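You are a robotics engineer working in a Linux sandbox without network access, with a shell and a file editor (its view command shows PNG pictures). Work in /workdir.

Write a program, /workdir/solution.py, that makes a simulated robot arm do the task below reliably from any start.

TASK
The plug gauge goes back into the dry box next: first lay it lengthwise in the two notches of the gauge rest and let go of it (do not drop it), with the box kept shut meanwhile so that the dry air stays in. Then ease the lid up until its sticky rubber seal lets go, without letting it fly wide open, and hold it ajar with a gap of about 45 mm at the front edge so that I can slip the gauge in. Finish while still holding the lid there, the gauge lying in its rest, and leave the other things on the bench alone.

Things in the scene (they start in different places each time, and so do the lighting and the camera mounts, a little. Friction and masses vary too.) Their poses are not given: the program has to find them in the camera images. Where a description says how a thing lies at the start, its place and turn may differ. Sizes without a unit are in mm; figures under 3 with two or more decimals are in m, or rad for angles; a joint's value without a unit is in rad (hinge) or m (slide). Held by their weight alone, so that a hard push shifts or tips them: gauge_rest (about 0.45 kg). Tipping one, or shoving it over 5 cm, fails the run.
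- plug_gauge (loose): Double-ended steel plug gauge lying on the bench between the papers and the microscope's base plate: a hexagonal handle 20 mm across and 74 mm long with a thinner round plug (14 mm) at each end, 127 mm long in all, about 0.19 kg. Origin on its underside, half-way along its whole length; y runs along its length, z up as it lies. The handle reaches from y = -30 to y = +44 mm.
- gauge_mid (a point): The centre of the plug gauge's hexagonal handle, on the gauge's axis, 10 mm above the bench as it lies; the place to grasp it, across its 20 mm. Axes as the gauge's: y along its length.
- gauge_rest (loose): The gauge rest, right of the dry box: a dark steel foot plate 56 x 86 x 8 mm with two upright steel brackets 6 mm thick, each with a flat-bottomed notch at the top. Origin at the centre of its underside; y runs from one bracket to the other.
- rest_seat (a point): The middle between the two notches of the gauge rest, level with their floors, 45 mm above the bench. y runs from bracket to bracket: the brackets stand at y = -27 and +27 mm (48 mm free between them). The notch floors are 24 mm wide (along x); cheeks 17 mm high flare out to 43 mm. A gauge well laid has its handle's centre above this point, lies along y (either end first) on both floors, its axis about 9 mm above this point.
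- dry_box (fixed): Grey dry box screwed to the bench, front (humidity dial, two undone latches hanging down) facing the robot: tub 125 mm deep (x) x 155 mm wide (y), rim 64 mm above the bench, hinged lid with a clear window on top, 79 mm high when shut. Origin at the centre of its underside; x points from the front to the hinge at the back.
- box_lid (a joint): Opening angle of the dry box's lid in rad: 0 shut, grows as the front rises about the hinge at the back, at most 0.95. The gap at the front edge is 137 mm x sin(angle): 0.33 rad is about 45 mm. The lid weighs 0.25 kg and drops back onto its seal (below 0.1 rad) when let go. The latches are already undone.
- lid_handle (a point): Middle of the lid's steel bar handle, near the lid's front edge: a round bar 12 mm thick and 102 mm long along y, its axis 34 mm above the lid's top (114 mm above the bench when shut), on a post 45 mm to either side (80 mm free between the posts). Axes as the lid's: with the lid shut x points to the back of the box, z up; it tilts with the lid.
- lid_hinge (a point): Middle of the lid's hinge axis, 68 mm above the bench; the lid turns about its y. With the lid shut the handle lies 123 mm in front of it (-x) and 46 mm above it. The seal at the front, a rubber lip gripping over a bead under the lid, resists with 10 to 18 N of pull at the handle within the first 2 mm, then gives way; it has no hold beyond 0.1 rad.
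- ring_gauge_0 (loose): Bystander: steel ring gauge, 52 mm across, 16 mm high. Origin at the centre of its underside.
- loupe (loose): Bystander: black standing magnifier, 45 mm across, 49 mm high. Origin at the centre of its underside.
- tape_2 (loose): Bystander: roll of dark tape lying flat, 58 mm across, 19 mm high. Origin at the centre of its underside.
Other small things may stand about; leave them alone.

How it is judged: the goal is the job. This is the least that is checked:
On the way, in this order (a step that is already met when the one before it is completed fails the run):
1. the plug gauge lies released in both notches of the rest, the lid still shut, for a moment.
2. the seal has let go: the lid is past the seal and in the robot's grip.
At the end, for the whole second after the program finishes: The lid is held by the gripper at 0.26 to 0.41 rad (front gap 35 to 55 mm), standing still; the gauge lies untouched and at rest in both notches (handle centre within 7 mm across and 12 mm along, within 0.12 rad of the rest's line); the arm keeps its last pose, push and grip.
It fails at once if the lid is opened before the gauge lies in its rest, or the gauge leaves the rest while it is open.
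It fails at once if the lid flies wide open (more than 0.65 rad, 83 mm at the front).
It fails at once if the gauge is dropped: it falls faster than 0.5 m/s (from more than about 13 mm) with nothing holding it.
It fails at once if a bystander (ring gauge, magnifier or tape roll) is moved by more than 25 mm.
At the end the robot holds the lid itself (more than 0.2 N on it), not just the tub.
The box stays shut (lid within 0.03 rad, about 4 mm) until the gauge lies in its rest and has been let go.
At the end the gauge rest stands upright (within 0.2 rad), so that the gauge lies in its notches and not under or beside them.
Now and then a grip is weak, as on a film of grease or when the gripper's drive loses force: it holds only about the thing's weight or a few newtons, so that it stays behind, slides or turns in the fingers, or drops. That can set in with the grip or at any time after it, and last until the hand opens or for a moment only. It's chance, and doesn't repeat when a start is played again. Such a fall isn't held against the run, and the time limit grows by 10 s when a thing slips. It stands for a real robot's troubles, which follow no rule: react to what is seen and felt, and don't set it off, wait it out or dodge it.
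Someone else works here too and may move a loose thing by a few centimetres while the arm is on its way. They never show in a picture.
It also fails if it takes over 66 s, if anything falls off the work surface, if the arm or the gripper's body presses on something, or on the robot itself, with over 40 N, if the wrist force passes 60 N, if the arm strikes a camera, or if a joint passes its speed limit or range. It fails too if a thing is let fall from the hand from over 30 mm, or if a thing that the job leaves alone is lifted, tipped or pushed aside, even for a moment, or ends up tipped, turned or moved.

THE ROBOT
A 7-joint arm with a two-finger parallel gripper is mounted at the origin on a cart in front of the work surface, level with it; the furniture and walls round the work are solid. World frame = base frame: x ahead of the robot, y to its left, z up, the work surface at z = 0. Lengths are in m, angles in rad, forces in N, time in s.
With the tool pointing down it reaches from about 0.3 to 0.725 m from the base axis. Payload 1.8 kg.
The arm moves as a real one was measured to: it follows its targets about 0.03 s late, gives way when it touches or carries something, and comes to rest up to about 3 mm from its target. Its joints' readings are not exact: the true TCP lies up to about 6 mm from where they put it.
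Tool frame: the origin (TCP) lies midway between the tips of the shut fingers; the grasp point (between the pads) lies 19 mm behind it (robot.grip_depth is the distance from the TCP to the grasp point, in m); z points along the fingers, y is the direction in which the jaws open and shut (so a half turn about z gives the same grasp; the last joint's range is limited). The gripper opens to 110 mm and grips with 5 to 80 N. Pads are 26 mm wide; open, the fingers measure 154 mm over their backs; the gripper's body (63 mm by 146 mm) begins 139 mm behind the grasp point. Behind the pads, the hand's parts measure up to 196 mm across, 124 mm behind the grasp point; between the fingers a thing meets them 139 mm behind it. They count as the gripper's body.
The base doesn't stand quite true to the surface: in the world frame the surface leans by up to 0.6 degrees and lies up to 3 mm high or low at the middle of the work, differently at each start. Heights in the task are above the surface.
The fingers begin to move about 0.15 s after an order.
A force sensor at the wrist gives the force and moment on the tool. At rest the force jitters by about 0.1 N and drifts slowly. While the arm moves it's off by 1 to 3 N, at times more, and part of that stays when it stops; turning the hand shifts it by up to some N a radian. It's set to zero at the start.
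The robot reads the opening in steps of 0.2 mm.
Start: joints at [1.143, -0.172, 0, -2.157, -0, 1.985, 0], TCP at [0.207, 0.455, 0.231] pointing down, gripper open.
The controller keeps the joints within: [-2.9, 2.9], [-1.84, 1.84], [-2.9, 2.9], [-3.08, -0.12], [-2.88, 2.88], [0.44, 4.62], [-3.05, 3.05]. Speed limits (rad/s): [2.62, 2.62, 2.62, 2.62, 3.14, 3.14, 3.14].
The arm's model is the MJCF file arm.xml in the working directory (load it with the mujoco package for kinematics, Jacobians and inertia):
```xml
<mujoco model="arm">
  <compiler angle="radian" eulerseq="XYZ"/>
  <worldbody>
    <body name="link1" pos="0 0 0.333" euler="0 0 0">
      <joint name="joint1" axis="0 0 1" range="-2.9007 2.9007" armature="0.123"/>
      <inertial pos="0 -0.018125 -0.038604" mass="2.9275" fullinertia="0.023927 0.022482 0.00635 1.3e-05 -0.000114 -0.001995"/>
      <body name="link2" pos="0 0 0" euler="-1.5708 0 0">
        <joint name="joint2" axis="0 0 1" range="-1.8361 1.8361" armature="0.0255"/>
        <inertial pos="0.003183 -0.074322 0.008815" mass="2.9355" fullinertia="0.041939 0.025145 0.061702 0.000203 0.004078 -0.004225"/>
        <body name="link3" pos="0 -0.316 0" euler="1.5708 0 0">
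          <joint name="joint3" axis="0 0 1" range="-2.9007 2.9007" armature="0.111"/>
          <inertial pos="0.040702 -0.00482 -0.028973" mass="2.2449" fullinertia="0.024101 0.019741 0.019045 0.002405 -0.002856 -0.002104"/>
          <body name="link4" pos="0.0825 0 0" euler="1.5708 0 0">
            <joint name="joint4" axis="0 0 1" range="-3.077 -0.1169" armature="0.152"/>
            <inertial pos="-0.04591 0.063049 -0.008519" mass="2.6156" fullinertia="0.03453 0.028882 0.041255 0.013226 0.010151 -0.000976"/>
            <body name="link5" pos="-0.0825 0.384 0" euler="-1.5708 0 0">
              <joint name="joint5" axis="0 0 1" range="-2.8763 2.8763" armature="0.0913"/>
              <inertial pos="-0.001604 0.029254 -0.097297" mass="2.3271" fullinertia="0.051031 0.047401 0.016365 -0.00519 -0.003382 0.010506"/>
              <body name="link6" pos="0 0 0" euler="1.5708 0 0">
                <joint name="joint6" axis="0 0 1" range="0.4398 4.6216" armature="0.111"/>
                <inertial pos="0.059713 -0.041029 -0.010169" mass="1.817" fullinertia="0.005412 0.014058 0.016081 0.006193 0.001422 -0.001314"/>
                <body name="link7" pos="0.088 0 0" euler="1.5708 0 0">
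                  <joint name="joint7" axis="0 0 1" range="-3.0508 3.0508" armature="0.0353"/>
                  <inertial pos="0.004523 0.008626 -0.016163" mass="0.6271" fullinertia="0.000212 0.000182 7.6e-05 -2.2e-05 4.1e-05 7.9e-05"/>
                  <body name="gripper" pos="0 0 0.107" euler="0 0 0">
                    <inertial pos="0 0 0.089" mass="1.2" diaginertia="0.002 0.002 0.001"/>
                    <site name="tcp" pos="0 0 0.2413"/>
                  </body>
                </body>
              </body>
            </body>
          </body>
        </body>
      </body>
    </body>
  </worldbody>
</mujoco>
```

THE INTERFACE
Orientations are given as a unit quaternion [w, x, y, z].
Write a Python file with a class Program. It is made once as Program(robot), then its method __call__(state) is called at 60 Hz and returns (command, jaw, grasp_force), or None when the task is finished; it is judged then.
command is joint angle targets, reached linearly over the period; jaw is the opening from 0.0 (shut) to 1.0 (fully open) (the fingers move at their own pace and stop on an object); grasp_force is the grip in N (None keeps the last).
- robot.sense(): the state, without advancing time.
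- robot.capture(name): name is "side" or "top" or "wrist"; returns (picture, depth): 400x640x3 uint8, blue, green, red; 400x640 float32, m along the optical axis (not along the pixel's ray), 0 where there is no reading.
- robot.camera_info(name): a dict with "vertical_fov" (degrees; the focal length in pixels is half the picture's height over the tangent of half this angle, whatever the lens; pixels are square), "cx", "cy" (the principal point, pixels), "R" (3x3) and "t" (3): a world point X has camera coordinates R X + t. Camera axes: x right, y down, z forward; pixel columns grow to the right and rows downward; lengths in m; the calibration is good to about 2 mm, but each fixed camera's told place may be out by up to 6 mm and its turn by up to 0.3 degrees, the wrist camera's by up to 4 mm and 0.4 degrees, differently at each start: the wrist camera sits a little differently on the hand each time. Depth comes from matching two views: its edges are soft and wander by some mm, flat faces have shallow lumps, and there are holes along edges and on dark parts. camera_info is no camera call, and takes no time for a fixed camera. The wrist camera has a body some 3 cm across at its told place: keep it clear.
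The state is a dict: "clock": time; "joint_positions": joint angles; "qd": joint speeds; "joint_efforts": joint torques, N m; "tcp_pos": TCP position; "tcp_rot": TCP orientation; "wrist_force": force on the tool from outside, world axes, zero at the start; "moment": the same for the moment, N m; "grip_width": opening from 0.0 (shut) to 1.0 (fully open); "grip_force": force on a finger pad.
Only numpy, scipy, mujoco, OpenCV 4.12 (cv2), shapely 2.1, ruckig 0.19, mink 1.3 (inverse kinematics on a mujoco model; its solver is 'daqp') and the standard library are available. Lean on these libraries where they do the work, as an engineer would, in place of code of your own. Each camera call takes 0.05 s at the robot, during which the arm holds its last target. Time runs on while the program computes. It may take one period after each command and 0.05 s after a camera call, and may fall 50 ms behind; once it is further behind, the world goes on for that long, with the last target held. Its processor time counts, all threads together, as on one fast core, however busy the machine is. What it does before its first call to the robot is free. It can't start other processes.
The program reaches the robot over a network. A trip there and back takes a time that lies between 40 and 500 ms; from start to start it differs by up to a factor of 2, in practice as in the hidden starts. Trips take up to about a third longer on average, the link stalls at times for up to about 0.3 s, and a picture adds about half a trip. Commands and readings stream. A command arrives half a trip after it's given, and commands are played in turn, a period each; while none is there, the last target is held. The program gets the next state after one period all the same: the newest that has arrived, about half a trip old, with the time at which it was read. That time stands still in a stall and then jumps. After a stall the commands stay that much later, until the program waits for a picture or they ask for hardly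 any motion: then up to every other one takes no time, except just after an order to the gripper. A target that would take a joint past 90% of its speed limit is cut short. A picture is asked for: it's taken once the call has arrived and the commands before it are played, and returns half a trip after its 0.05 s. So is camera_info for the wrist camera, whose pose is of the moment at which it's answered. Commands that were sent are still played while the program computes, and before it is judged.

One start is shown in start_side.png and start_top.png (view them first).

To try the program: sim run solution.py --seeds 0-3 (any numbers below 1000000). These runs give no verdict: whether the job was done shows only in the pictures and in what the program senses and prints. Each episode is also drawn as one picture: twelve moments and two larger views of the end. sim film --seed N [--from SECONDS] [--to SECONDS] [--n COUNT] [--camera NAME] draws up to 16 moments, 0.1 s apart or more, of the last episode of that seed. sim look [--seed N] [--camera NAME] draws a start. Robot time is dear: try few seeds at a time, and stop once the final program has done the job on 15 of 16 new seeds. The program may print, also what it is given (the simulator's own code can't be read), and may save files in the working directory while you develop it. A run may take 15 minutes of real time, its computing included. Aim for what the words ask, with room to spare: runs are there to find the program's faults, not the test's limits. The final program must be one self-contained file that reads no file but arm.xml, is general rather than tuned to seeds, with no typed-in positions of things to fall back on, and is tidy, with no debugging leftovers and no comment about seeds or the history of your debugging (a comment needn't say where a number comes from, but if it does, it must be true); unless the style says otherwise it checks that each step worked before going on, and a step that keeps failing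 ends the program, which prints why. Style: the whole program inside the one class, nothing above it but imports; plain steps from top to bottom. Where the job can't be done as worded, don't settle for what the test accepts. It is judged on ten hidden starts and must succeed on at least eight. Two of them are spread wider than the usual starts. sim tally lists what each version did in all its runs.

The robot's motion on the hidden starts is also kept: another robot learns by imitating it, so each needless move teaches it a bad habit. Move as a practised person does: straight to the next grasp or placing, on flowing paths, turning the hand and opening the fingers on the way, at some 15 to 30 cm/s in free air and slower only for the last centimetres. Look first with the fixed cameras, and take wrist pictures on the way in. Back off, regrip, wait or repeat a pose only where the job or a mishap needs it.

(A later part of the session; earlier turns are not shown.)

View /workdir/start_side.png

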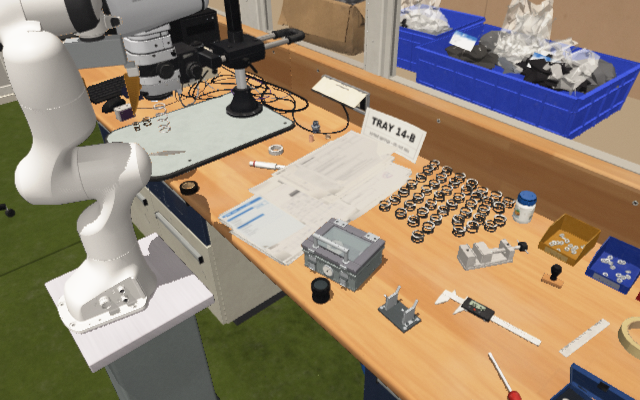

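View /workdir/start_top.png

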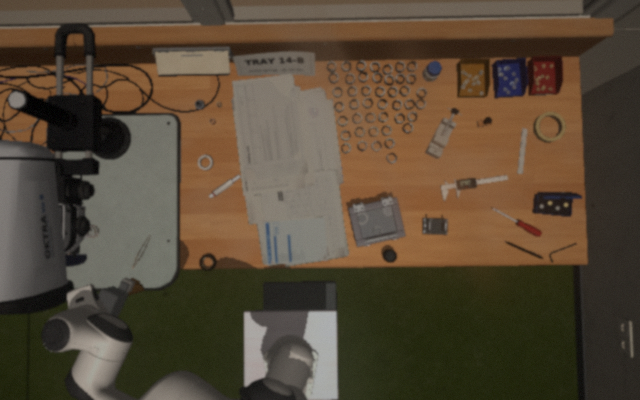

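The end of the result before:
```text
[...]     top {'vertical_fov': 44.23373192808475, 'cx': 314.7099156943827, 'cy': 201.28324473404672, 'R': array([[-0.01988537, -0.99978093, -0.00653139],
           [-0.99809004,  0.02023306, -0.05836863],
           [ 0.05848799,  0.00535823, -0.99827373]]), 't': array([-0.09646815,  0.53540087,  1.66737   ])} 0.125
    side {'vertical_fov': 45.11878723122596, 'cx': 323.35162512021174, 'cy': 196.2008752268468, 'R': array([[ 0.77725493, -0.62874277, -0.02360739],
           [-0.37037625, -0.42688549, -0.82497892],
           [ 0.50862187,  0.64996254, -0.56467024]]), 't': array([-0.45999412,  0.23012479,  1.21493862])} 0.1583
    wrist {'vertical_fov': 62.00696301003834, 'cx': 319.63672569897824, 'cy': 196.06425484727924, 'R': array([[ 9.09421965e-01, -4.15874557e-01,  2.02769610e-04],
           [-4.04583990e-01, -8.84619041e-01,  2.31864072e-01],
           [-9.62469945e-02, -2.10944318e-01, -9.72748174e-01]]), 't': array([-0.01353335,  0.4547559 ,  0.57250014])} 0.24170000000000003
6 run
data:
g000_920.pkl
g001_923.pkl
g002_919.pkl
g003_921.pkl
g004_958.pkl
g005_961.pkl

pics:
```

```bash
cd /workdir; cat > v.py <<'E'
import pickle,glob,numpy as np,cv2
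def cloud(d,n):
    (im,dep),ci=d[n]
    f=200/np.tan(np.radians(ci['vertical_fov'])/2)
    v,u=np.mgrid[:400,:640]
    P=np.stack([(u-ci['cx'])/f*dep,(v-ci['cy'])/f*dep,dep],-1)
    return (P-ci['t'])@ci['R'],dep>0
if __name__=='__main__':
  rows=[];rows2=[]
  for fn in sorted(glob.glob('data/g*.pkl')):
    d=pickle.load(open(fn,'rb'))
    P,ok=cloud(d,'top')
    h=cv2.applyColorMap(np.clip((P[...,2]+.02)/.14*255,0,255).astype(np.uint8),cv2.COLORMAP_TURBO);h[~ok]=0
    rows.append(cv2.resize(np.hstack([d['top'][0][0][120:300,150:500],h[120:300,150:500]]),None,fx=2,fy=2,interpolation=cv2.INTER_NEAREST))
    P,ok=cloud(d,'side')
    h=cv2.applyColorMap(np.clip((P[...,2]+.02)/.14*255,0,255).astype(np.uint8),cv2.COLORMAP_TURBO);h[~ok]=0
    rows2.append(cv2.resize(np.hstack([d['side'][0][0][120:370,150:500],h[120:370,150:500]]),None,fx=2,fy=2,interpolation=cv2.INTER_NEAREST))
  cv2.imwrite('a.png',np.vstack(rows[:3]));cv2.imwrite('a2.png',np.vstack(rows[3:]));cv2.imwrite('b.png',np.vstack(rows2[:3]))
  cv2.imwrite('c.png',d['wrist'][0][0])
E
python v.py
```

View /workdir/a.png

View /workdir/a2.png

View /workdir/b.png

View /workdir/c.png

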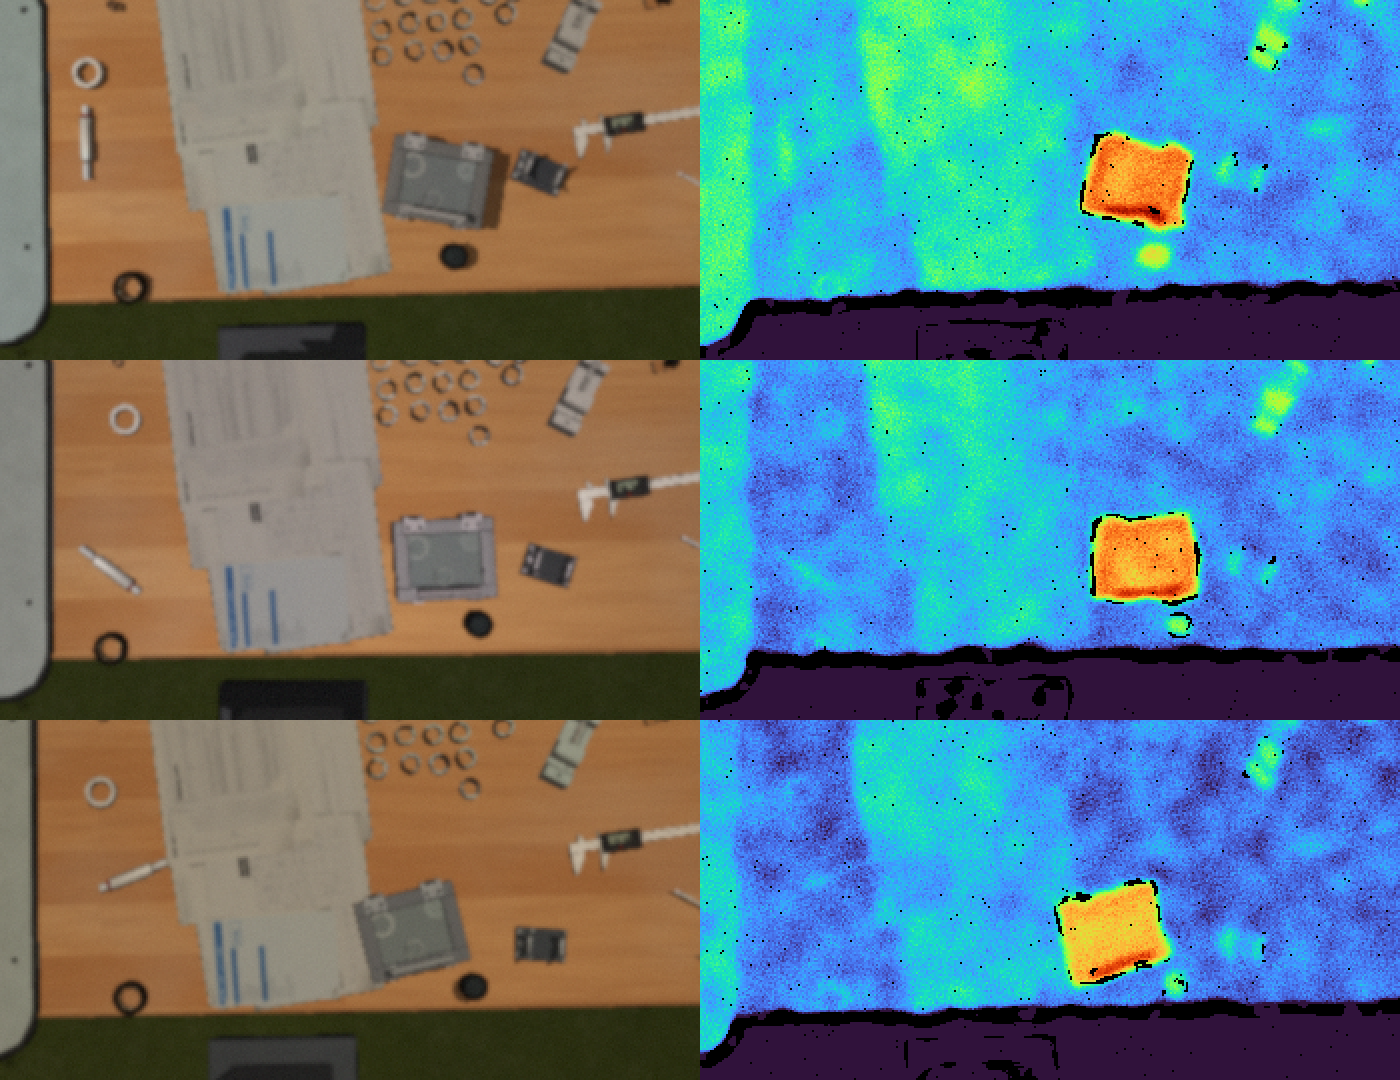

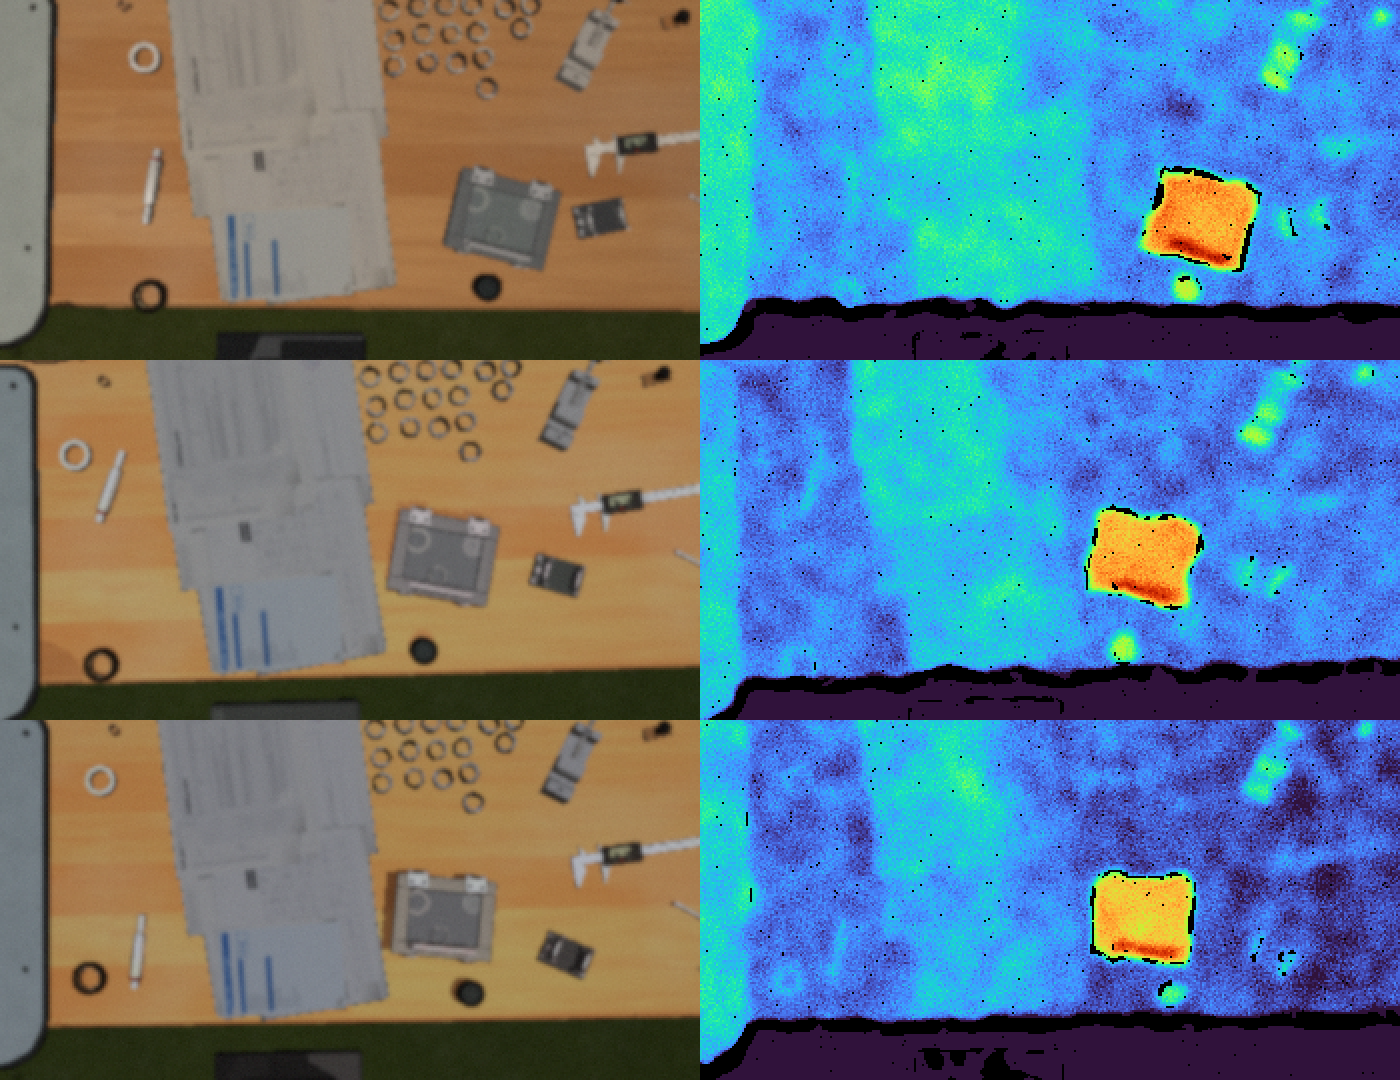

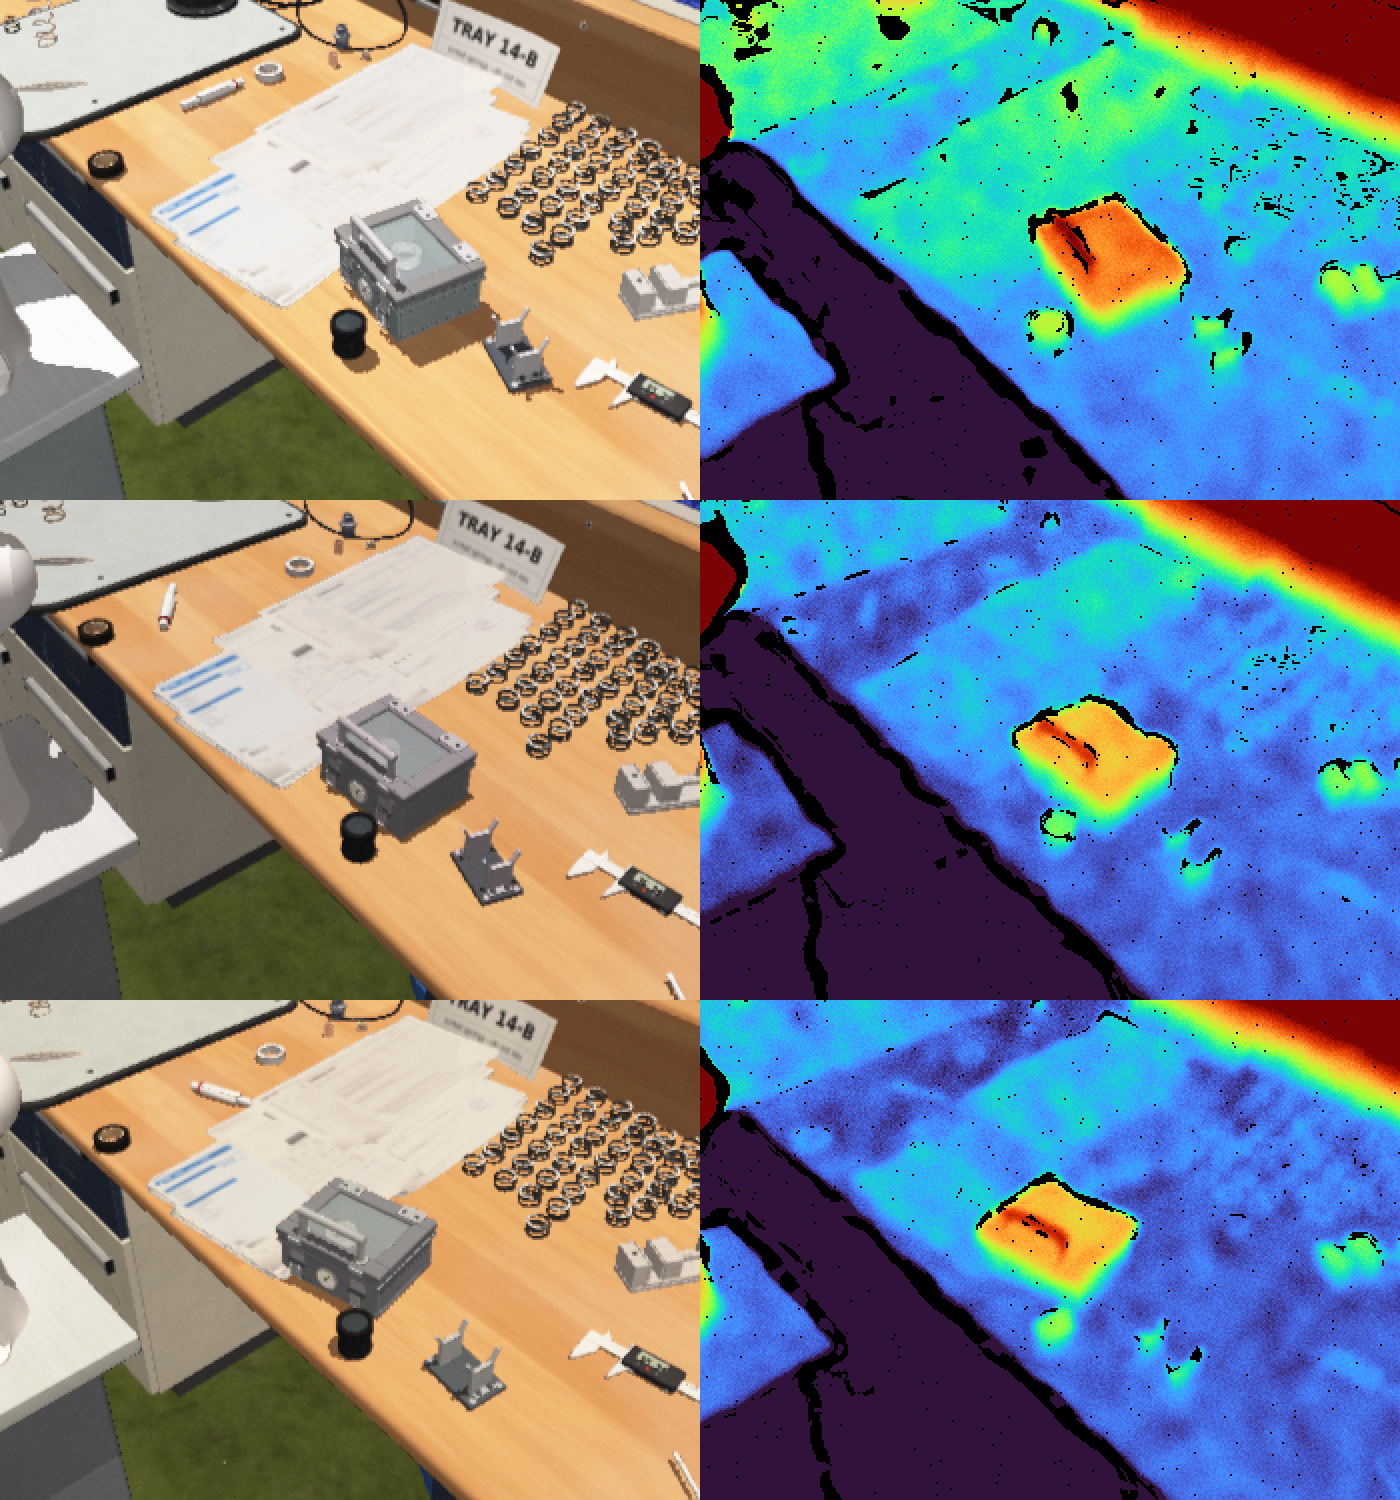

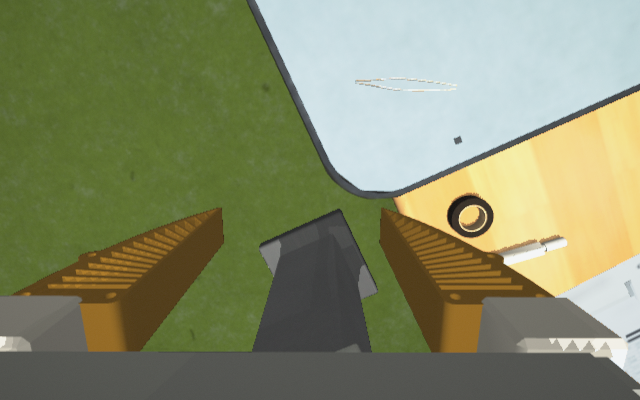

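```bash
cd /workdir; cat > v2.py <<'E'
from v import *
from scipy.spatial.transform import Rotation as Ro
np.set_printoptions(precision=4,suppress=True)
ims=[]
for fn in sorted(glob.glob('data/g*.pkl')):
    d=pickle.load(open(fn,'rb'))
    ci=d['wrist'][1];st=d['st']
    Rt=Ro.from_quat(st['tcp_rot'],scalar_first=True).as_matrix()
    c=-ci['R'].T@ci['t']
    print(Rt.T@(c-st['tcp_pos']),(Rt.T@ci['R'].T).ravel())
    ims.append(cv2.resize(d['wrist'][0][0][180:280,180:430],None,fx=3,fy=3,interpolation=cv2.INTER_NEAREST))
    print([ -d[n][1]['R'].T@d[n][1]['t'] for n in ('top','side')])
cv2.imwrite('c.png',np.vstack([np.hstack(ims[i:i+2]) for i in (0,2,4)]))
H=np.full((500,800),-.1);C=np.zeros((500,800,3),np.uint8)
for n in('side','top'):
    P,ok=cloud(d,n);col=d[n][0][0][ok];P=P[ok];o=np.argsort(P[:,2]);P=P[o];col=col[o]
    r=((1.0-P[:,0])/.002).astype(int);c=((.8-P[:,1])/.002).astype(int);m=(r>=0)&(r<500)&(c>=0)&(c<800)
    np.maximum.at(H,(r[m],c[m]),P[m,2]);C[r[m],c[m]]=col[m]
H=cv2.dilate(H,np.ones((2,2)))
h=cv2.applyColorMap(np.clip((H+.02)/.7*255,0,255).astype(np.uint8),cv2.COLORMAP_TURBO)
C=cv2.dilate(C,np.ones((2,2)))
for I in(h,C):
  for k in range(0,800,50): cv2.line(I,(k,0),(k,500),(255,255,255),1);cv2.putText(I,'%.1f'%(.8-k*.002),(k,12),0,.4,(0,255,255))
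  for k in range(0,500,50): cv2.line(I,(0,k),(800,k),(255,255,255),1);cv2.putText(I,'%.1f'%(1-k*.002),(0,k+12),0,.4,(0,255,255))
cv2.imwrite('a.png',np.vstack([h,C]))
E
python v2.py
```

View /workdir/a.png

View /workdir/c.png

```text
[ 0.0758  0.0141 -0.2212] [-0.0012 -0.9732 -0.2299  1.     -0.0012 -0.0001 -0.0001 -0.2299  0.9732]
[array([ 0.4413, -0.1193,  1.6974]), array([-0.1828, -0.9741,  0.8746])]
[ 0.0758  0.0141 -0.2212] [-0.0011 -0.9732 -0.2298  1.     -0.0011 -0.     -0.0002 -0.2298  0.9732]
[array([ 0.4427, -0.1129,  1.69  ]), array([-0.2129, -0.973 ,  0.867 ])]
[ 0.0758  0.0141 -0.2212] [-0.0011 -0.9732 -0.2298  1.     -0.0012 -0.0001 -0.0002 -0.2298  0.9732]
[array([ 0.4718, -0.0991,  1.6698]), array([-0.1789, -0.9625,  0.8936])]
[ 0.0758  0.0141 -0.2212] [-0.0011 -0.9732 -0.2298  1.     -0.0011 -0.0001 -0.0002 -0.2298  0.9732]
[array([ 0.4585, -0.0987,  1.6766]), array([-0.2037, -0.9728,  0.8622])]
[ 0.0758  0.0141 -0.2212] [-0.0012 -0.9732 -0.2299  1.     -0.0012 -0.0001 -0.0002 -0.2299  0.9732]
[array([ 0.47  , -0.0989,  1.6693]), array([-0.192 , -0.9601,  0.8967])]
[ 0.0758  0.0141 -0.2212] [-0.0012 -0.9732 -0.2298  1.     -0.0012 -0.0001 -0.0002 -0.2298  0.9732]
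[array([ 0.4349, -0.1162,  1.6951]), array([-0.1752, -0.9806,  0.865 ])]
```

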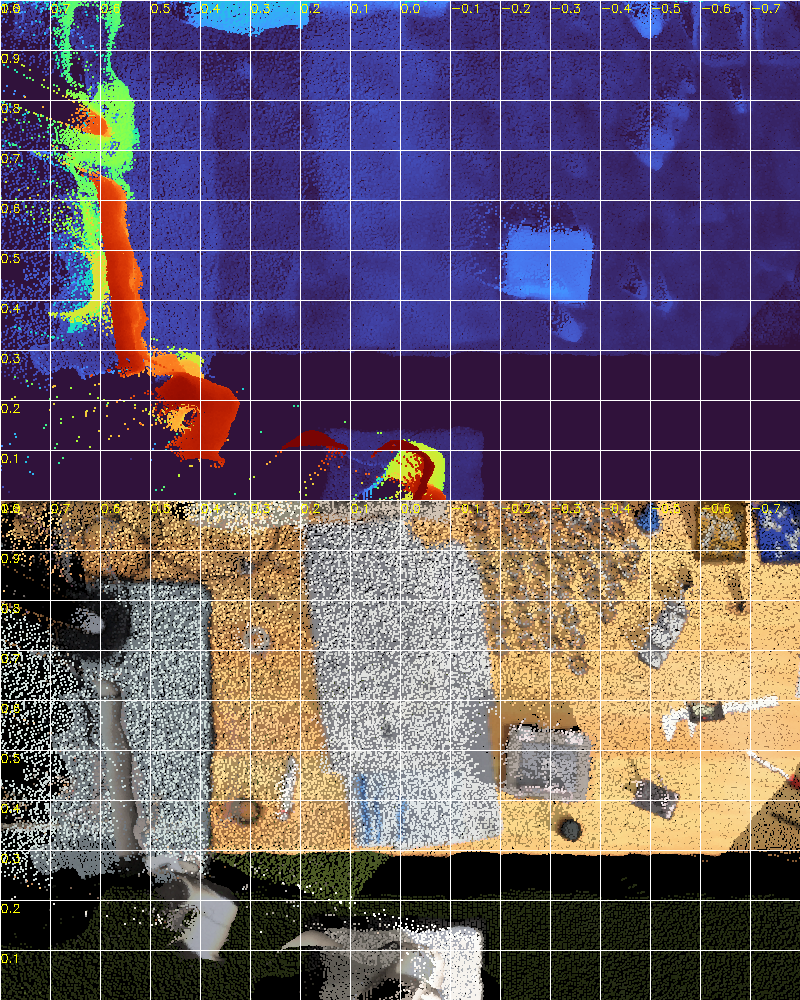

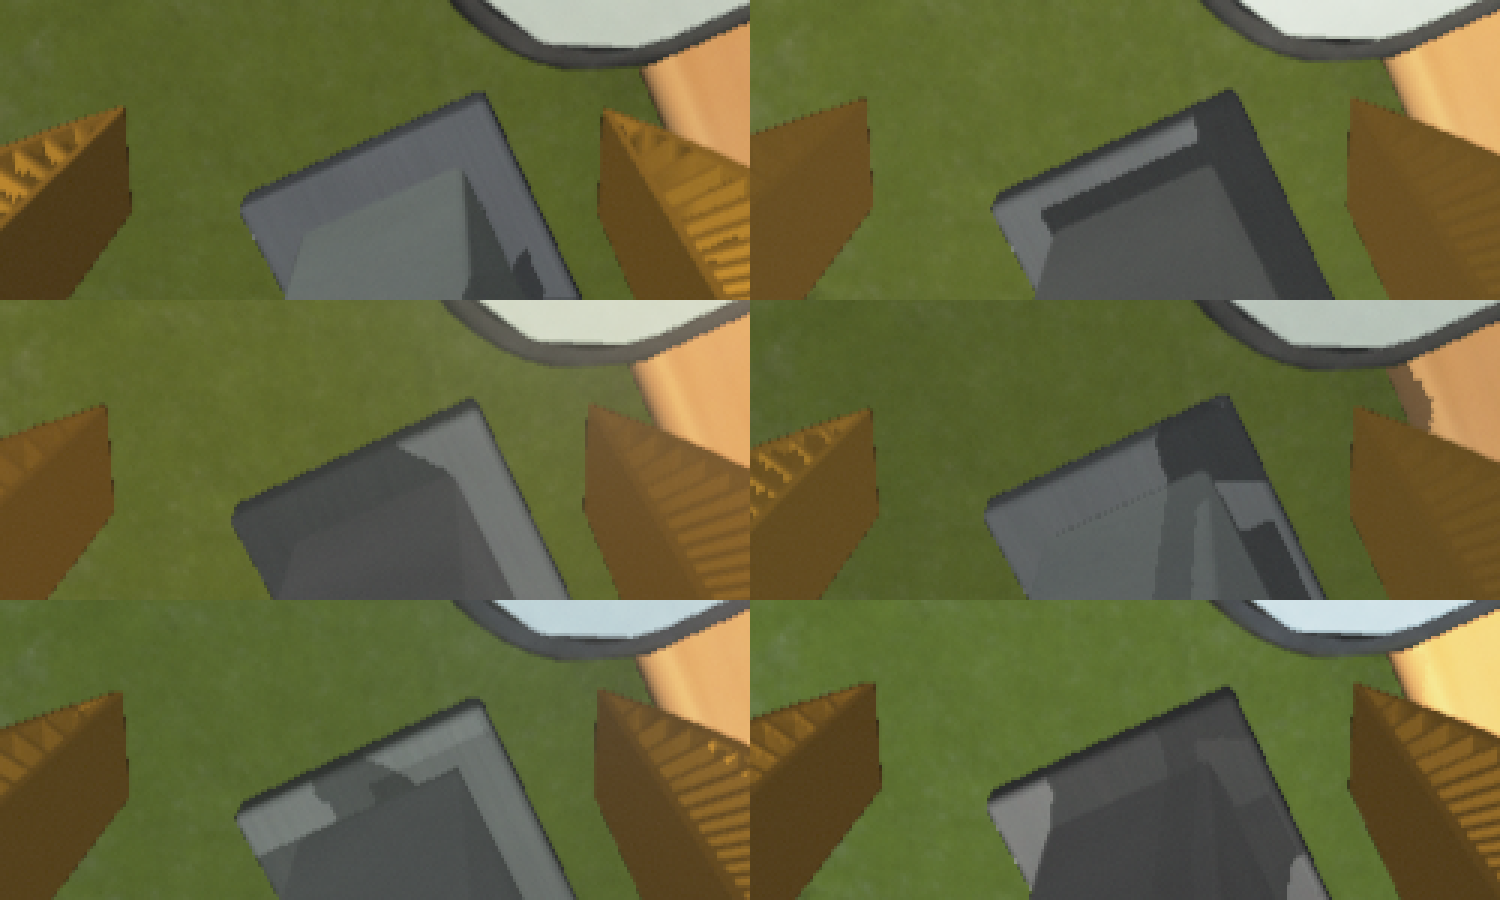

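```bash
cd /workdir; for s in $(seq 10 33); do sim look --seed $s --camera top | tail -1; done | tail -2; ls pics | head -3; python - <<'E'
import cv2,glob,numpy as np
f=sorted(glob.glob('pics/*top*'));print(len(f),cv2.imread(f[0]).shape)
I=[cv2.imread(x)[130:290,160:500] for x in f[:24]]
cv2.imwrite('a.png',cv2.resize(np.vstack([np.hstack(I[i:i+4]) for i in range(0,24,4)]),None,fx=1.3,fy=1.3))
E
```

View /workdir/a.png

```text
picture: /workdir/pics/look_23.png
picture: /workdir/pics/look_24.png
look_1.png
look_10.png
look_11.png
Traceback (most recent call last):
  File "<stdin>", line 2, in <module>
IndexError: list index out of range
```

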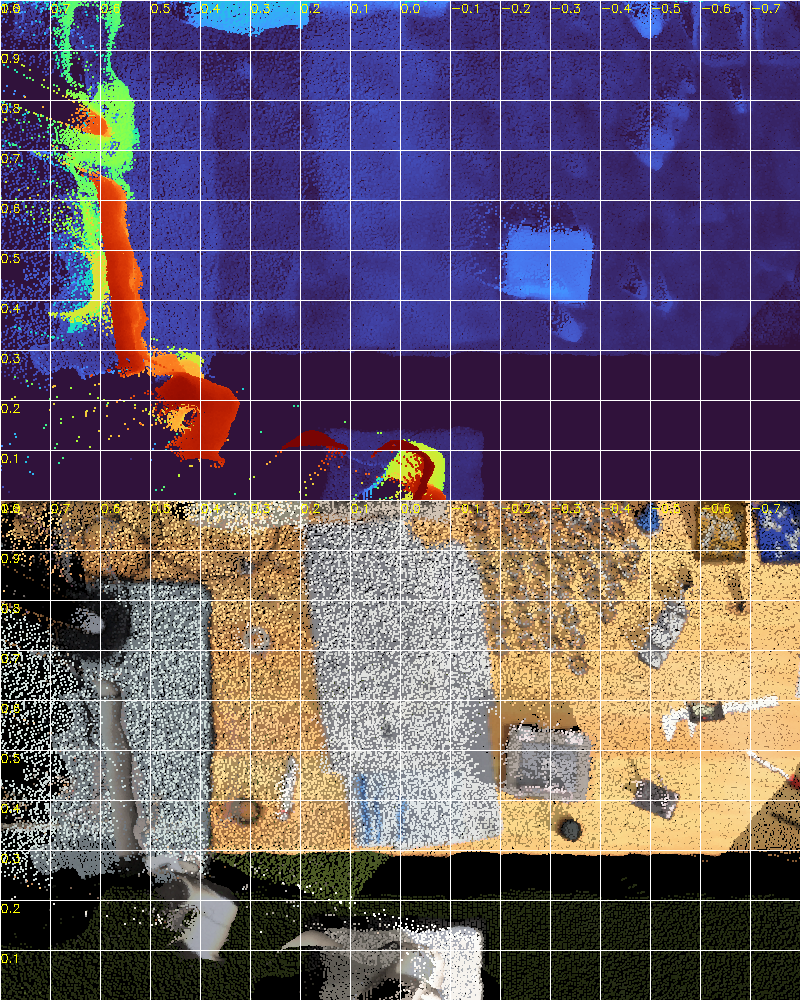

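```bash
cd /workdir; python - <<'E'
import cv2,glob,numpy as np
f=['pics/look_%d.png'%i for i in range(1,25)];print(len(f),cv2.imread(f[0]).shape)
I=[cv2.resize(cv2.imread(x),(640,400))[130:290,160:500] for x in f[:24]]
cv2.imwrite('a.png',cv2.resize(np.vstack([np.hstack(I[i:i+4]) for i in range(0,24,4)]),None,fx=1.3,fy=1.3))
E
```

View /workdir/a.png

```text
24 (400, 640, 3)
```

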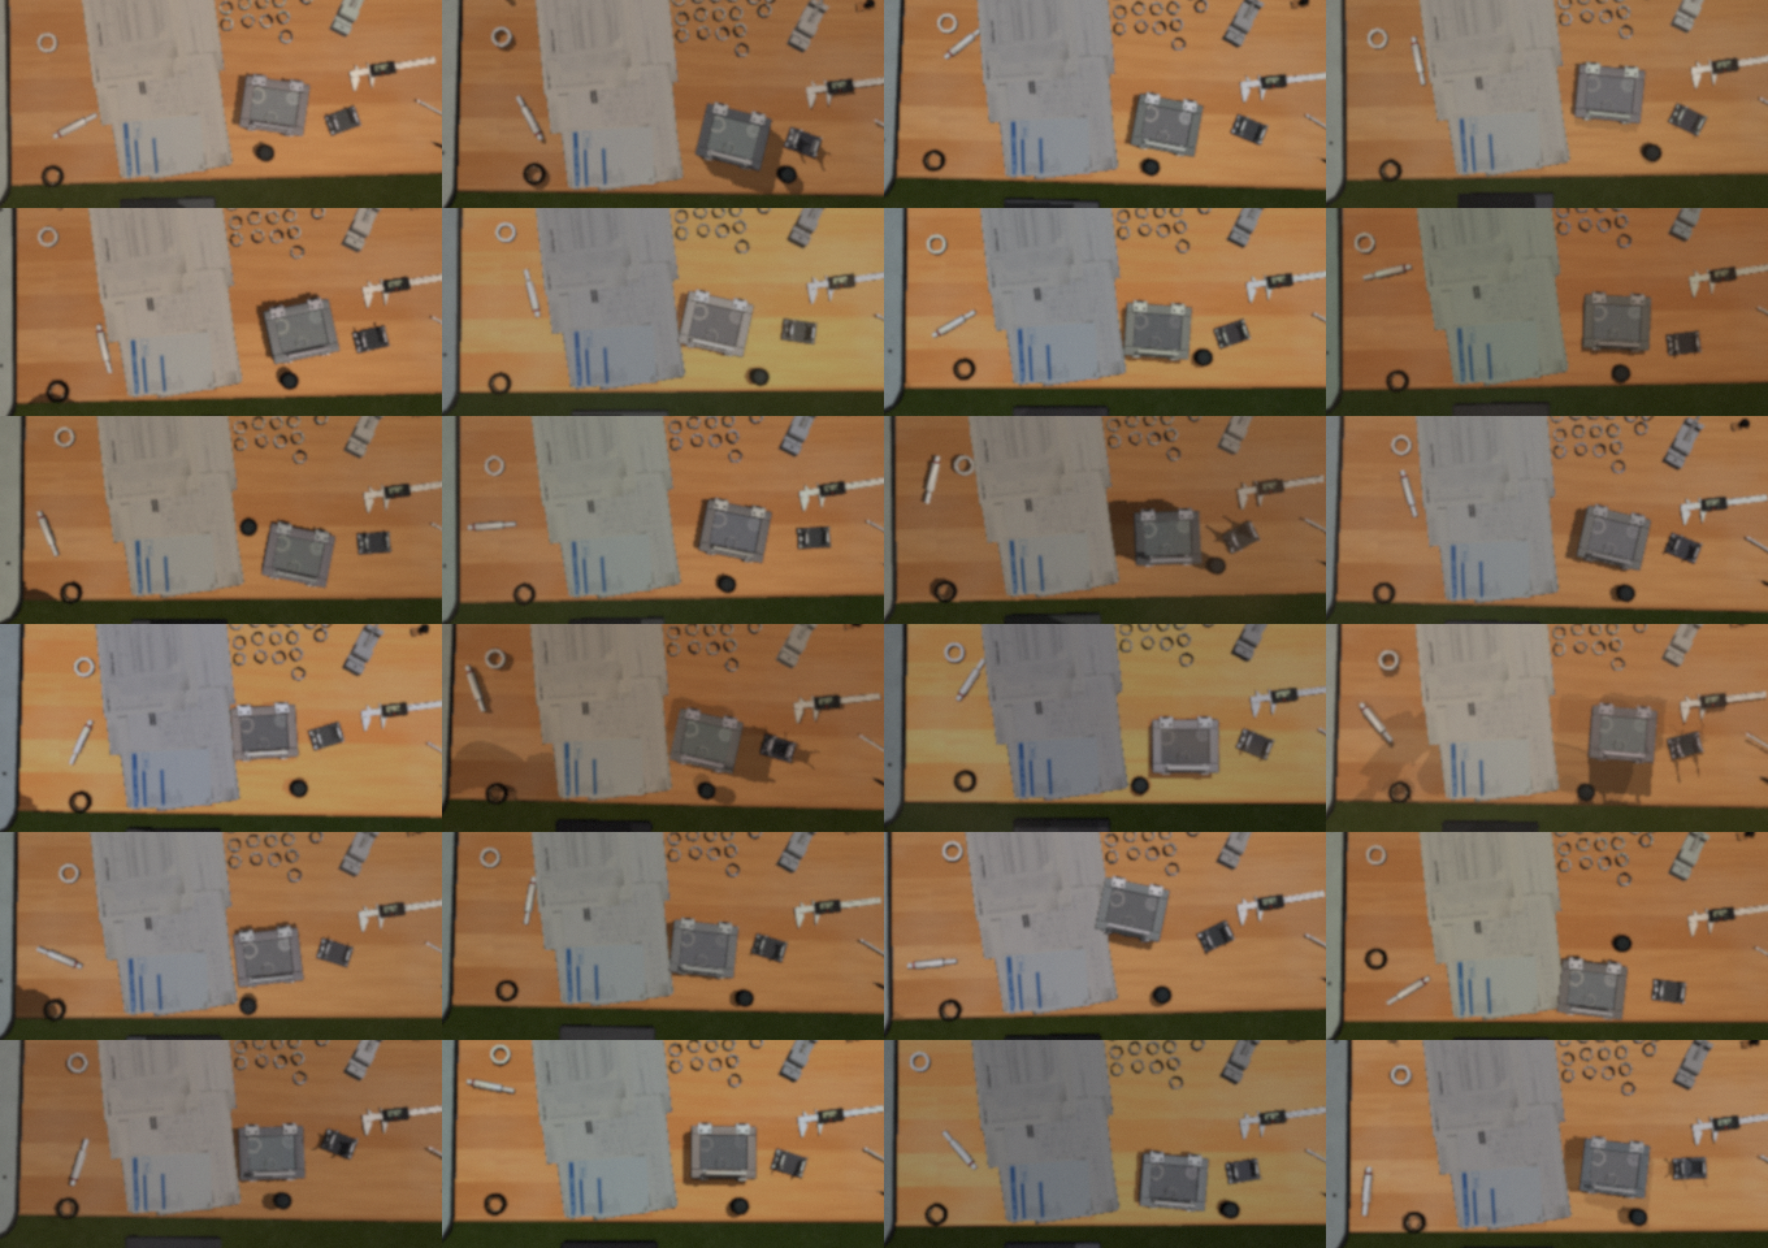

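```bash
cd /workdir; cat > core.py <<'E'
import cv2
import mink
import mujoco
import numpy as np
import ruckig
from scipy.interpolate import BSpline
from scipy.spatial.transform import Rotation


class Program:
    DT = 1 / 60
    JAW_SPAN = 0.110
    REACH = (0.30, 0.77)

    def __init__(self, robot):
        cv2.setNumThreads(1)
        self.robot = robot
        self.model = mujoco.MjModel.from_xml_path("arm.xml")
        self.arm = mink.Configuration(self.model)
        self.tcp_task = mink.FrameTask("tcp", "site", 1.0, 0.5)
        self.elbow_task = mink.PostureTask(self.model, [0, 0, 0.02, 0, 0, 0, 0])
        self.elbow_task.set_target(np.zeros(7))
        self.limits = [mink.ConfigurationLimit(self.model)]
        self.state = robot.sense()
        self.q = np.array(self.state["joint_positions"])
        self.arm.update(self.q)
        tool = self.arm.get_transform_frame_to_world("tcp", "site").as_matrix()
        self.pose = np.r_[tool[:3, 3], np.arctan2(tool[1, 0], tool[0, 0]), 0.0]
        self.opening, self.force = self.JAW_SPAN, 20.0
        self.steps = self.job()

    def __call__(self, state):
        self.state = state
        try:
            next(self.steps)
        except StopIteration:
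            return None
        return self.q.copy(), self.opening / self.JAW_SPAN, self.force

    def aim(self, pose):
        self.pose = np.array(pose)
        turn = Rotation.from_euler("ZX", [pose[3], np.pi + pose[4]]).as_matrix()
        self.tcp_task.set_target(mink.SE3.from_rotation_and_translation(mink.SO3.from_matrix(turn), self.pose[:3]))
        step = mink.solve_ik(self.arm, [self.tcp_task, self.elbow_task], self.DT, "daqp", 1e-5, limits=self.limits)
        self.arm.integrate_inplace(step, self.DT)
        self.q = self.arm.q

    def move(self, *points, speed=0.28, creep=0.0, creep_speed=0.03):
        points = np.vstack([self.pose, *points])
        degree = min(len(points) - 1, 3)
        knots = np.r_[[0] * degree, np.linspace(0, 1, len(points) - degree + 1), [1] * degree]
        path = BSpline(knots, points, degree)(np.linspace(0, 1, 400))
        along = np.r_[0, np.cumsum(np.linalg.norm(np.diff(path, axis=0) * [1, 1, 1, .16, .2], axis=1) + 1e-9)]
        legs = [(along[-1], 0.0, speed)]
        if creep:
            legs = [(along[-1] - creep, creep_speed, speed)] * int(along[-1] > creep + 0.003) + [(along[-1], 0.0, creep_speed)]
        timer, ask, out = ruckig.Ruckig(1, self.DT), ruckig.InputParameter(1), ruckig.OutputParameter(1)
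        ask.max_acceleration, ask.max_jerk = [0.8], [6.0]
        for end, end_speed, top_speed in legs:
            ask.target_position, ask.target_velocity, ask.max_velocity = [end], [end_speed], [top_speed]
            working = True
            while working:
                working = timer.update(ask, out) == ruckig.Result.Working
                out.pass_to_input(ask)
                self.aim([np.interp(out.new_position[0], along, axis) for axis in path.T])
                yield

    def hold(self, seconds):
        for _ in range(round(seconds / self.DT)):
            yield

    def fixed_view(self, name):
        picture, depth = self.robot.capture(name)
        info = self.robot.camera_info(name)
        return self.make_view(picture, depth, info, info["R"], info["t"])

    @staticmethod
    def make_view(picture, depth, info, R, t):
        f = picture.shape[0] / 2 / np.tan(np.radians(info["vertical_fov"]) / 2)
        K = np.array([[f, 0, info["cx"]], [0, f, info["cy"]], [0, 0, 1]])
        return dict(picture=picture, depth=depth, K=K, R=np.array(R), t=np.array(t))

    @staticmethod
    def cloud(view):
        rows, cols = np.nonzero(view["depth"] > 0)
        rays = np.c_[cols, rows, np.ones(len(rows))] @ np.linalg.inv(view["K"]).T
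        return (rays * view["depth"][rows, cols, None] - view["t"]) @ view["R"], rows, cols

    @staticmethod
    def greyness(picture):
        blue, _, red = cv2.split(picture.astype(np.float32) + 2)
        return blue / red

    @staticmethod
    def flatten(view, image, centre, half, cell, height):
        """Resample an image on a level plane: rows run along x, columns along y."""
        size = 2 * round(half / cell) + 1
        corner = np.asarray(centre[:2]) - cell * (size // 2)
        plane = np.array([[0, cell, corner[0]], [cell, 0, corner[1]], [0, 0, height], [0, 0, 1]])
        H = view["K"] @ np.c_[view["R"], view["t"]] @ plane
        return cv2.warpPerspective(image, H, (size, size), flags=cv2.INTER_LINEAR | cv2.WARP_INVERSE_MAP, borderMode=cv2.BORDER_REPLICATE), corner

    def find_box(self, top):
        P, rows, cols = self.cloud(top)
        r = np.hypot(P[:, 0], P[:, 1])
        near = (r > 0.25) & (r < 0.85) & (P[:, 0] > 0.25)
        z = P[:, 2] - np.median(P[near & (abs(P[:, 2]) < .04), 2])
        high = near & (z > .055) & (z < .14)
        mask = np.zeros(top["depth"].shape, np.uint8); mask[rows[high], cols[high]] = 1
        mask = cv2.morphologyEx(mask, cv2.MORPH_CLOSE, np.ones((3, 3)))
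        mask = cv2.morphologyEx(mask, cv2.MORPH_OPEN, np.ones((7, 7)))
        n, lab = cv2.connectedComponents(mask)
        best = None
        for k in range(1, n):
            m = high & (lab[rows, cols] == k)
            if m.sum() < 300: continue
            c, (a, b), ang = cv2.minAreaRect(P[m, :2].astype(np.float32))
            ang = np.radians(ang) + (np.pi / 2 if a > b else 0)
            err = abs(min(a, b) - .135) + abs(max(a, b) - .16)
            if best is None or err < best[0]: best = (err, np.array(c), (ang + np.pi / 2) % np.pi - np.pi / 2, a, b)
        return best

    def search(self, view, centre, half, cell, height, length, width, allowed):
        g, corner = self.flatten(view, self.greyness(view["picture"]), centre, half, cell, height)
        g = np.clip(g, 0, .9)
        x, y = np.mgrid[:len(g), :len(g)] * cell + corner[:, None, None]
        ok = allowed(x, y)
        n = int((length / 2 + .03) / cell)
        u, v = np.mgrid[-n:n + 1, -n:n + 1] * cell
        best = (-9,)
        for a in np.arange(0, np.pi, np.pi / 24):
            l, w = u * np.cos(a) + v * np.sin(a), v * np.cos(a) - u * np.sin(a)
            mean = lambda m: cv2.filter2D(g, -1, (m / m.sum()).astype(np.float32))
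            inl, inw = abs(l) < length / 2, abs(w) < width / 2
            s = mean(inl & inw) - .75 * np.maximum(mean(inl & (abs(w - width / 2 - .010) < .005)), mean(inl & (abs(w + width / 2 + .010) < .005))) - .25 * mean(inw & (abs(abs(l) - length / 2 - .010) < .005))
            s[~ok] = -9
            i = np.unravel_index(s.argmax(), s.shape)
            if s[i] > best[0]: best = (s[i], np.array([x[i], y[i]]), a)
        return best
E
cat > t1.py <<'E'
from core import *
import pickle,glob,time
p=Program.__new__(Program)
for fn in sorted(glob.glob('data/g*.pkl')):
    d=pickle.load(open(fn,'rb'));(im,dep),ci=d['top']
    top=p.make_view(im,dep,ci,ci['R'],ci['t']);t=time.time()
    b=p.find_box(top);print(b)
    print(p.search(top,(.5,.2),.35,.003,.015,.12,.016,lambda x,y:(np.hypot(x,y)<.76)&(x>.3)))
    print(p.search(top,b[1]+[0,-.18],.2,.003,.015,.086,.056,lambda x,y:(np.hypot(x,y)<.76)&(y<b[1][1]-.11)),time.time()-t)
E
python t1.py
cat core.py > ex.py; cat >> ex.py <<'E'

    def job(self):
        import pickle,os
        r=self.robot;D={};self.log=[]
        top=self.fixed_view('top');D['top']=top;D['side']=self.fixed_view('side')
        def snap(n):
            s0=r.sense();D[n]=(r.capture('wrist'),r.sense(),r.camera_info('wrist'),self.pose.copy());print(n,s0['clock'],D[n][1]['clock'],(s0['tcp_pos']-self.pose[:3]).round(4),(D[n][1]['tcp_pos']-self.pose[:3]).round(4),(r.sense()['tcp_pos']-self.pose[:3]).round(4),D[n][1]['wrist_force'].round(2))
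        snap('start')
        b=self.find_box(top)
        g=self.search(top,(.5,.2),.35,.003,.015,.12,.016,lambda x,y:(np.hypot(x,y)<.76)&(x>.3))
        s=self.search(top,b[1]+[0,-.18],.2,.003,.015,.086,.056,lambda x,y:(np.hypot(x,y)<.76)&(y<b[1][1]-.11))
        D['est']=(b,g,s)
        yaw=(g[2]+np.pi/2)%np.pi-np.pi/2
        self.opening=.06
        yield from self.move([g[1][0],g[1][1],.2,yaw,0],[*g[1],.10,yaw,0]);snap('g1')
        self.opening=.045
        yield from self.move([*g[1],.045,yaw,0]);snap('g2')
        self.opening=.02
        y2=s[2]-np.pi;u=np.array([np.cos(y2),np.sin(y2)])
        yield from self.move([*g[1],.2,yaw,0],[*(s[1]-.2*u),.22,y2,0],[*(s[1]-.08*u),.16,y2,0]);snap('r1')
        yield from self.move([*s[1],.15,y2,0],[*s[1],.085,y2,0]);snap('r2')
        y3=b[2]-np.pi/2;h=b[1]-.05*np.array([np.cos(b[2]),np.sin(b[2])]);self.opening=.05
        yield from self.move([*s[1],.2,y2,0],[*h,.2,y3,0],[*h,.16,y3,0]);snap('h1')
        pickle.dump(D,open('data/e%d.pkl'%os.getpid(),'wb'))
E
sim run ex.py --seeds 1-3
```

```text
(0.010735197067260754, array([ 0.49224001, -0.27957934]), np.float64(-0.2559646681668948), 0.15573351085186005, 0.1285312920808792)
(np.float32(0.38232988), array([0.578, 0.314]), np.float64(0.0))
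(np.float32(0.42499694), array([ 0.50124001, -0.45957934]), np.float64(1.1780972450961724)) 0.3365769386291504
(0.008256828784942633, array([ 0.45962793, -0.29336485]), np.float64(-0.012536298199329998), 0.16483114659786224, 0.13157431781291962)
(np.float32(0.33896506), array([0.449, 0.269]), np.float64(0.916297857297023))
(np.float32(0.3844021), array([ 0.44462793, -0.47636485]), np.float64(1.1780972450961724)) 0.3238198757171631
(0.00843957662582398, array([ 0.42539281, -0.24102497]), np.float64(0.2628116553294886), 0.13021788001060486, 0.16365745663642883)
(np.float32(0.3014633), array([0.53 , 0.224]), np.float64(1.9634954084936205))
(np.float32(0.4199987), array([ 0.40139281, -0.46002497]), np.float64(1.4398966328953218)) 0.31338024139404297
(0.009735597372055066, array([ 0.45112917, -0.3690837 ]), np.float64(-0.2557087383861383), 0.15109293162822723, 0.1341714709997177)
(np.float32(0.3465468), array([0.506, 0.212]), np.float64(3.010692959690218))
(np.float32(0.40375084), array([ 0.45412917, -0.5460837 ]), np.float64(1.832595714594046)) 0.3194901943206787
(0.004031332135200488, array([ 0.48572892, -0.29517323]), np.float64(-0.23461916571380037), 0.16107255220413208, 0.13795877993106842)
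(np.float32(0.37655017), array([0.623, 0.254]), np.float64(2.748893571891069))
(np.float32(0.36467323), array([ 0.44972892, -0.49317323]), np.float64(1.308996938995747)) 0.3181586265563965
(0.011069932579994196, array([ 0.46662313, -0.29086879]), np.float64(-0.02097385832297327), 0.14982031285762787, 0.13589024543762207)
(np.float32(0.33796012), array([0.422, 0.224]), np.float64(3.010692959690218))
(np.float32(0.34442395), array([ 0.40362313, -0.50686879]), np.float64(1.1780972450961724)) 0.32902979850769043
seed 1: ran (11.47 s, 0.36 s of it while the program computed)
  peaks (forces smoothed over 0.04 s; joint_speed as a share of its limit): {'wrist_N': 2.74, 'joint_speed': 0.32}
  printed:
    start 0.2083 0.325 [-0.  0.  0.] [ 0. -0.  0.] [-0. -0.  0.] [-0.02  0.06 -0.07]
    g1 3.2833 3.4333 [ 0.0004 -0.0004 -0.0027] [ 0.0009  0.0006 -0.0006] [ 0.0011  0.0006 -0.    ] [-0.64  0.26  0.5 ]
    g2 4.1583 4.2833 [-0.0001  0.0001 -0.0035] [ 0.0013  0.0006 -0.0002] [0.0012 0.0006 0.0003] [-0.35  0.5   0.35]
    r1 7.2417 7.3667 [-0.001  -0.0005 -0.002 ] [ 0.0004  0.0003 -0.001 ] [ 0.0006  0.0004 -0.0008] [-0.56  0.75  0.39]
    r2 8.3333 8.4667 [ 0.0006  0.0005 -0.0027] [ 0.0011 -0.0005 -0.0001] [ 0.0011 -0.0004  0.    ] [-0.42  0.39  0.41]
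    h1 9.9917 10.1167 [-0.001   0.0018 -0.002 ] [-0.0001 -0.0003 -0.0014] [ 0.0003 -0.0005 -0.0009] [-0.27  0.33  0.21]
seed 2: ran (11.68 s, 0.38 s of it while the program computed)
  peaks (forces smoothed over 0.04 s; joint_speed as a share of its limit): {'wrist_N': 4.97, 'joint_speed': 0.32}; upsets: ['plug_gauge was moved 19 mm at 2.3 s']
  printed:
    start 0.2 0.325 [ 0. -0. -0.] [ 0. -0.  0.] [ 0. -0. -0.] [0.09 0.2  0.04]
    g1 2.9417 3.0667 [-0.0003  0.0002 -0.0032] [ 0.0008  0.0007 -0.0001] [0.0008 0.0006 0.0003] [ 0.07 -0.12  0.53]
    g2 3.7917 3.9083 [-0.0004  0.     -0.0037] [ 0.0008  0.0007 -0.0002] [0.0006 0.0006 0.0004] [0.09 0.05 0.85]
    r1 7.4 7.525 [-0.0015 -0.0012 -0.0015] [ 0.0003  0.0003 -0.0009] [ 0.0004  0.0004 -0.0009] [0.35 0.52 0.44]
    r2 8.5 8.6417 [ 0.001   0.0009 -0.0032] [ 0.0012 -0.0007  0.0001] [ 0.0012 -0.0006  0.0002] [-0.1  -0.63  0.52]
    h1 10.1083 10.3167 [-0.0001  0.0066  0.0065] [-0.0008 -0.0015 -0.0031] [ 0.0001 -0.0014 -0.002 ] [ 0.1  -0.73 -1.37]
seed 3: ran (11.32 s, 0.35 s of it while the program computed)
  peaks (forces smoothed over 0.04 s; joint_speed as a share of its limit): {'wrist_N': 2.73, 'joint_speed': 0.29}; upsets: ['plug_gauge was moved 25 mm at 1.4 s']
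  printed:
    start 0.2 0.325 [ 0. -0.  0.] [ 0. -0. -0.] [ 0. -0.  0.] [-0.05 -0.25 -0.19]
    g1 2.4833 2.6083 [-0.0011 -0.0001 -0.0029] [ 0.      0.0002 -0.0005] [ 0.0002  0.0002 -0.0002] [ 0.03 -0.09  0.11]
    g2 3.3333 3.4583 [-0.0008 -0.0005 -0.0036] [ 0.0005  0.0004 -0.0005] [0.0005 0.0003 0.0001] [-0.18 -0.05  0.26]
    r1 7.1 7.2167 [-0.0014 -0.001  -0.0016] [ 0.0002  0.0002 -0.0009] [ 0.0005  0.0004 -0.0009] [ 0.26 -0.12 -0.29]
    r2 8.1917 8.3833 [ 0.0006  0.0004 -0.0022] [ 0.0011 -0.0005 -0.0002] [ 0.0011 -0.0006  0.0001] [-0.45 -0.55  0.69]
    h1 9.8417 9.9583 [-0.0008  0.0017 -0.002 ] [-0.0001 -0.0003 -0.0018] [ 0.0005 -0.0007 -0.001 ] [-0.17 -0.35 -0.22]
seed 1 drawn, picture: /workdir/pics/film_9_1.png
seed 2 drawn, picture: /workdir/pics/film_9_2.png
seed 3 drawn, picture: /workdir/pics/film_9_3.png
3 run
```

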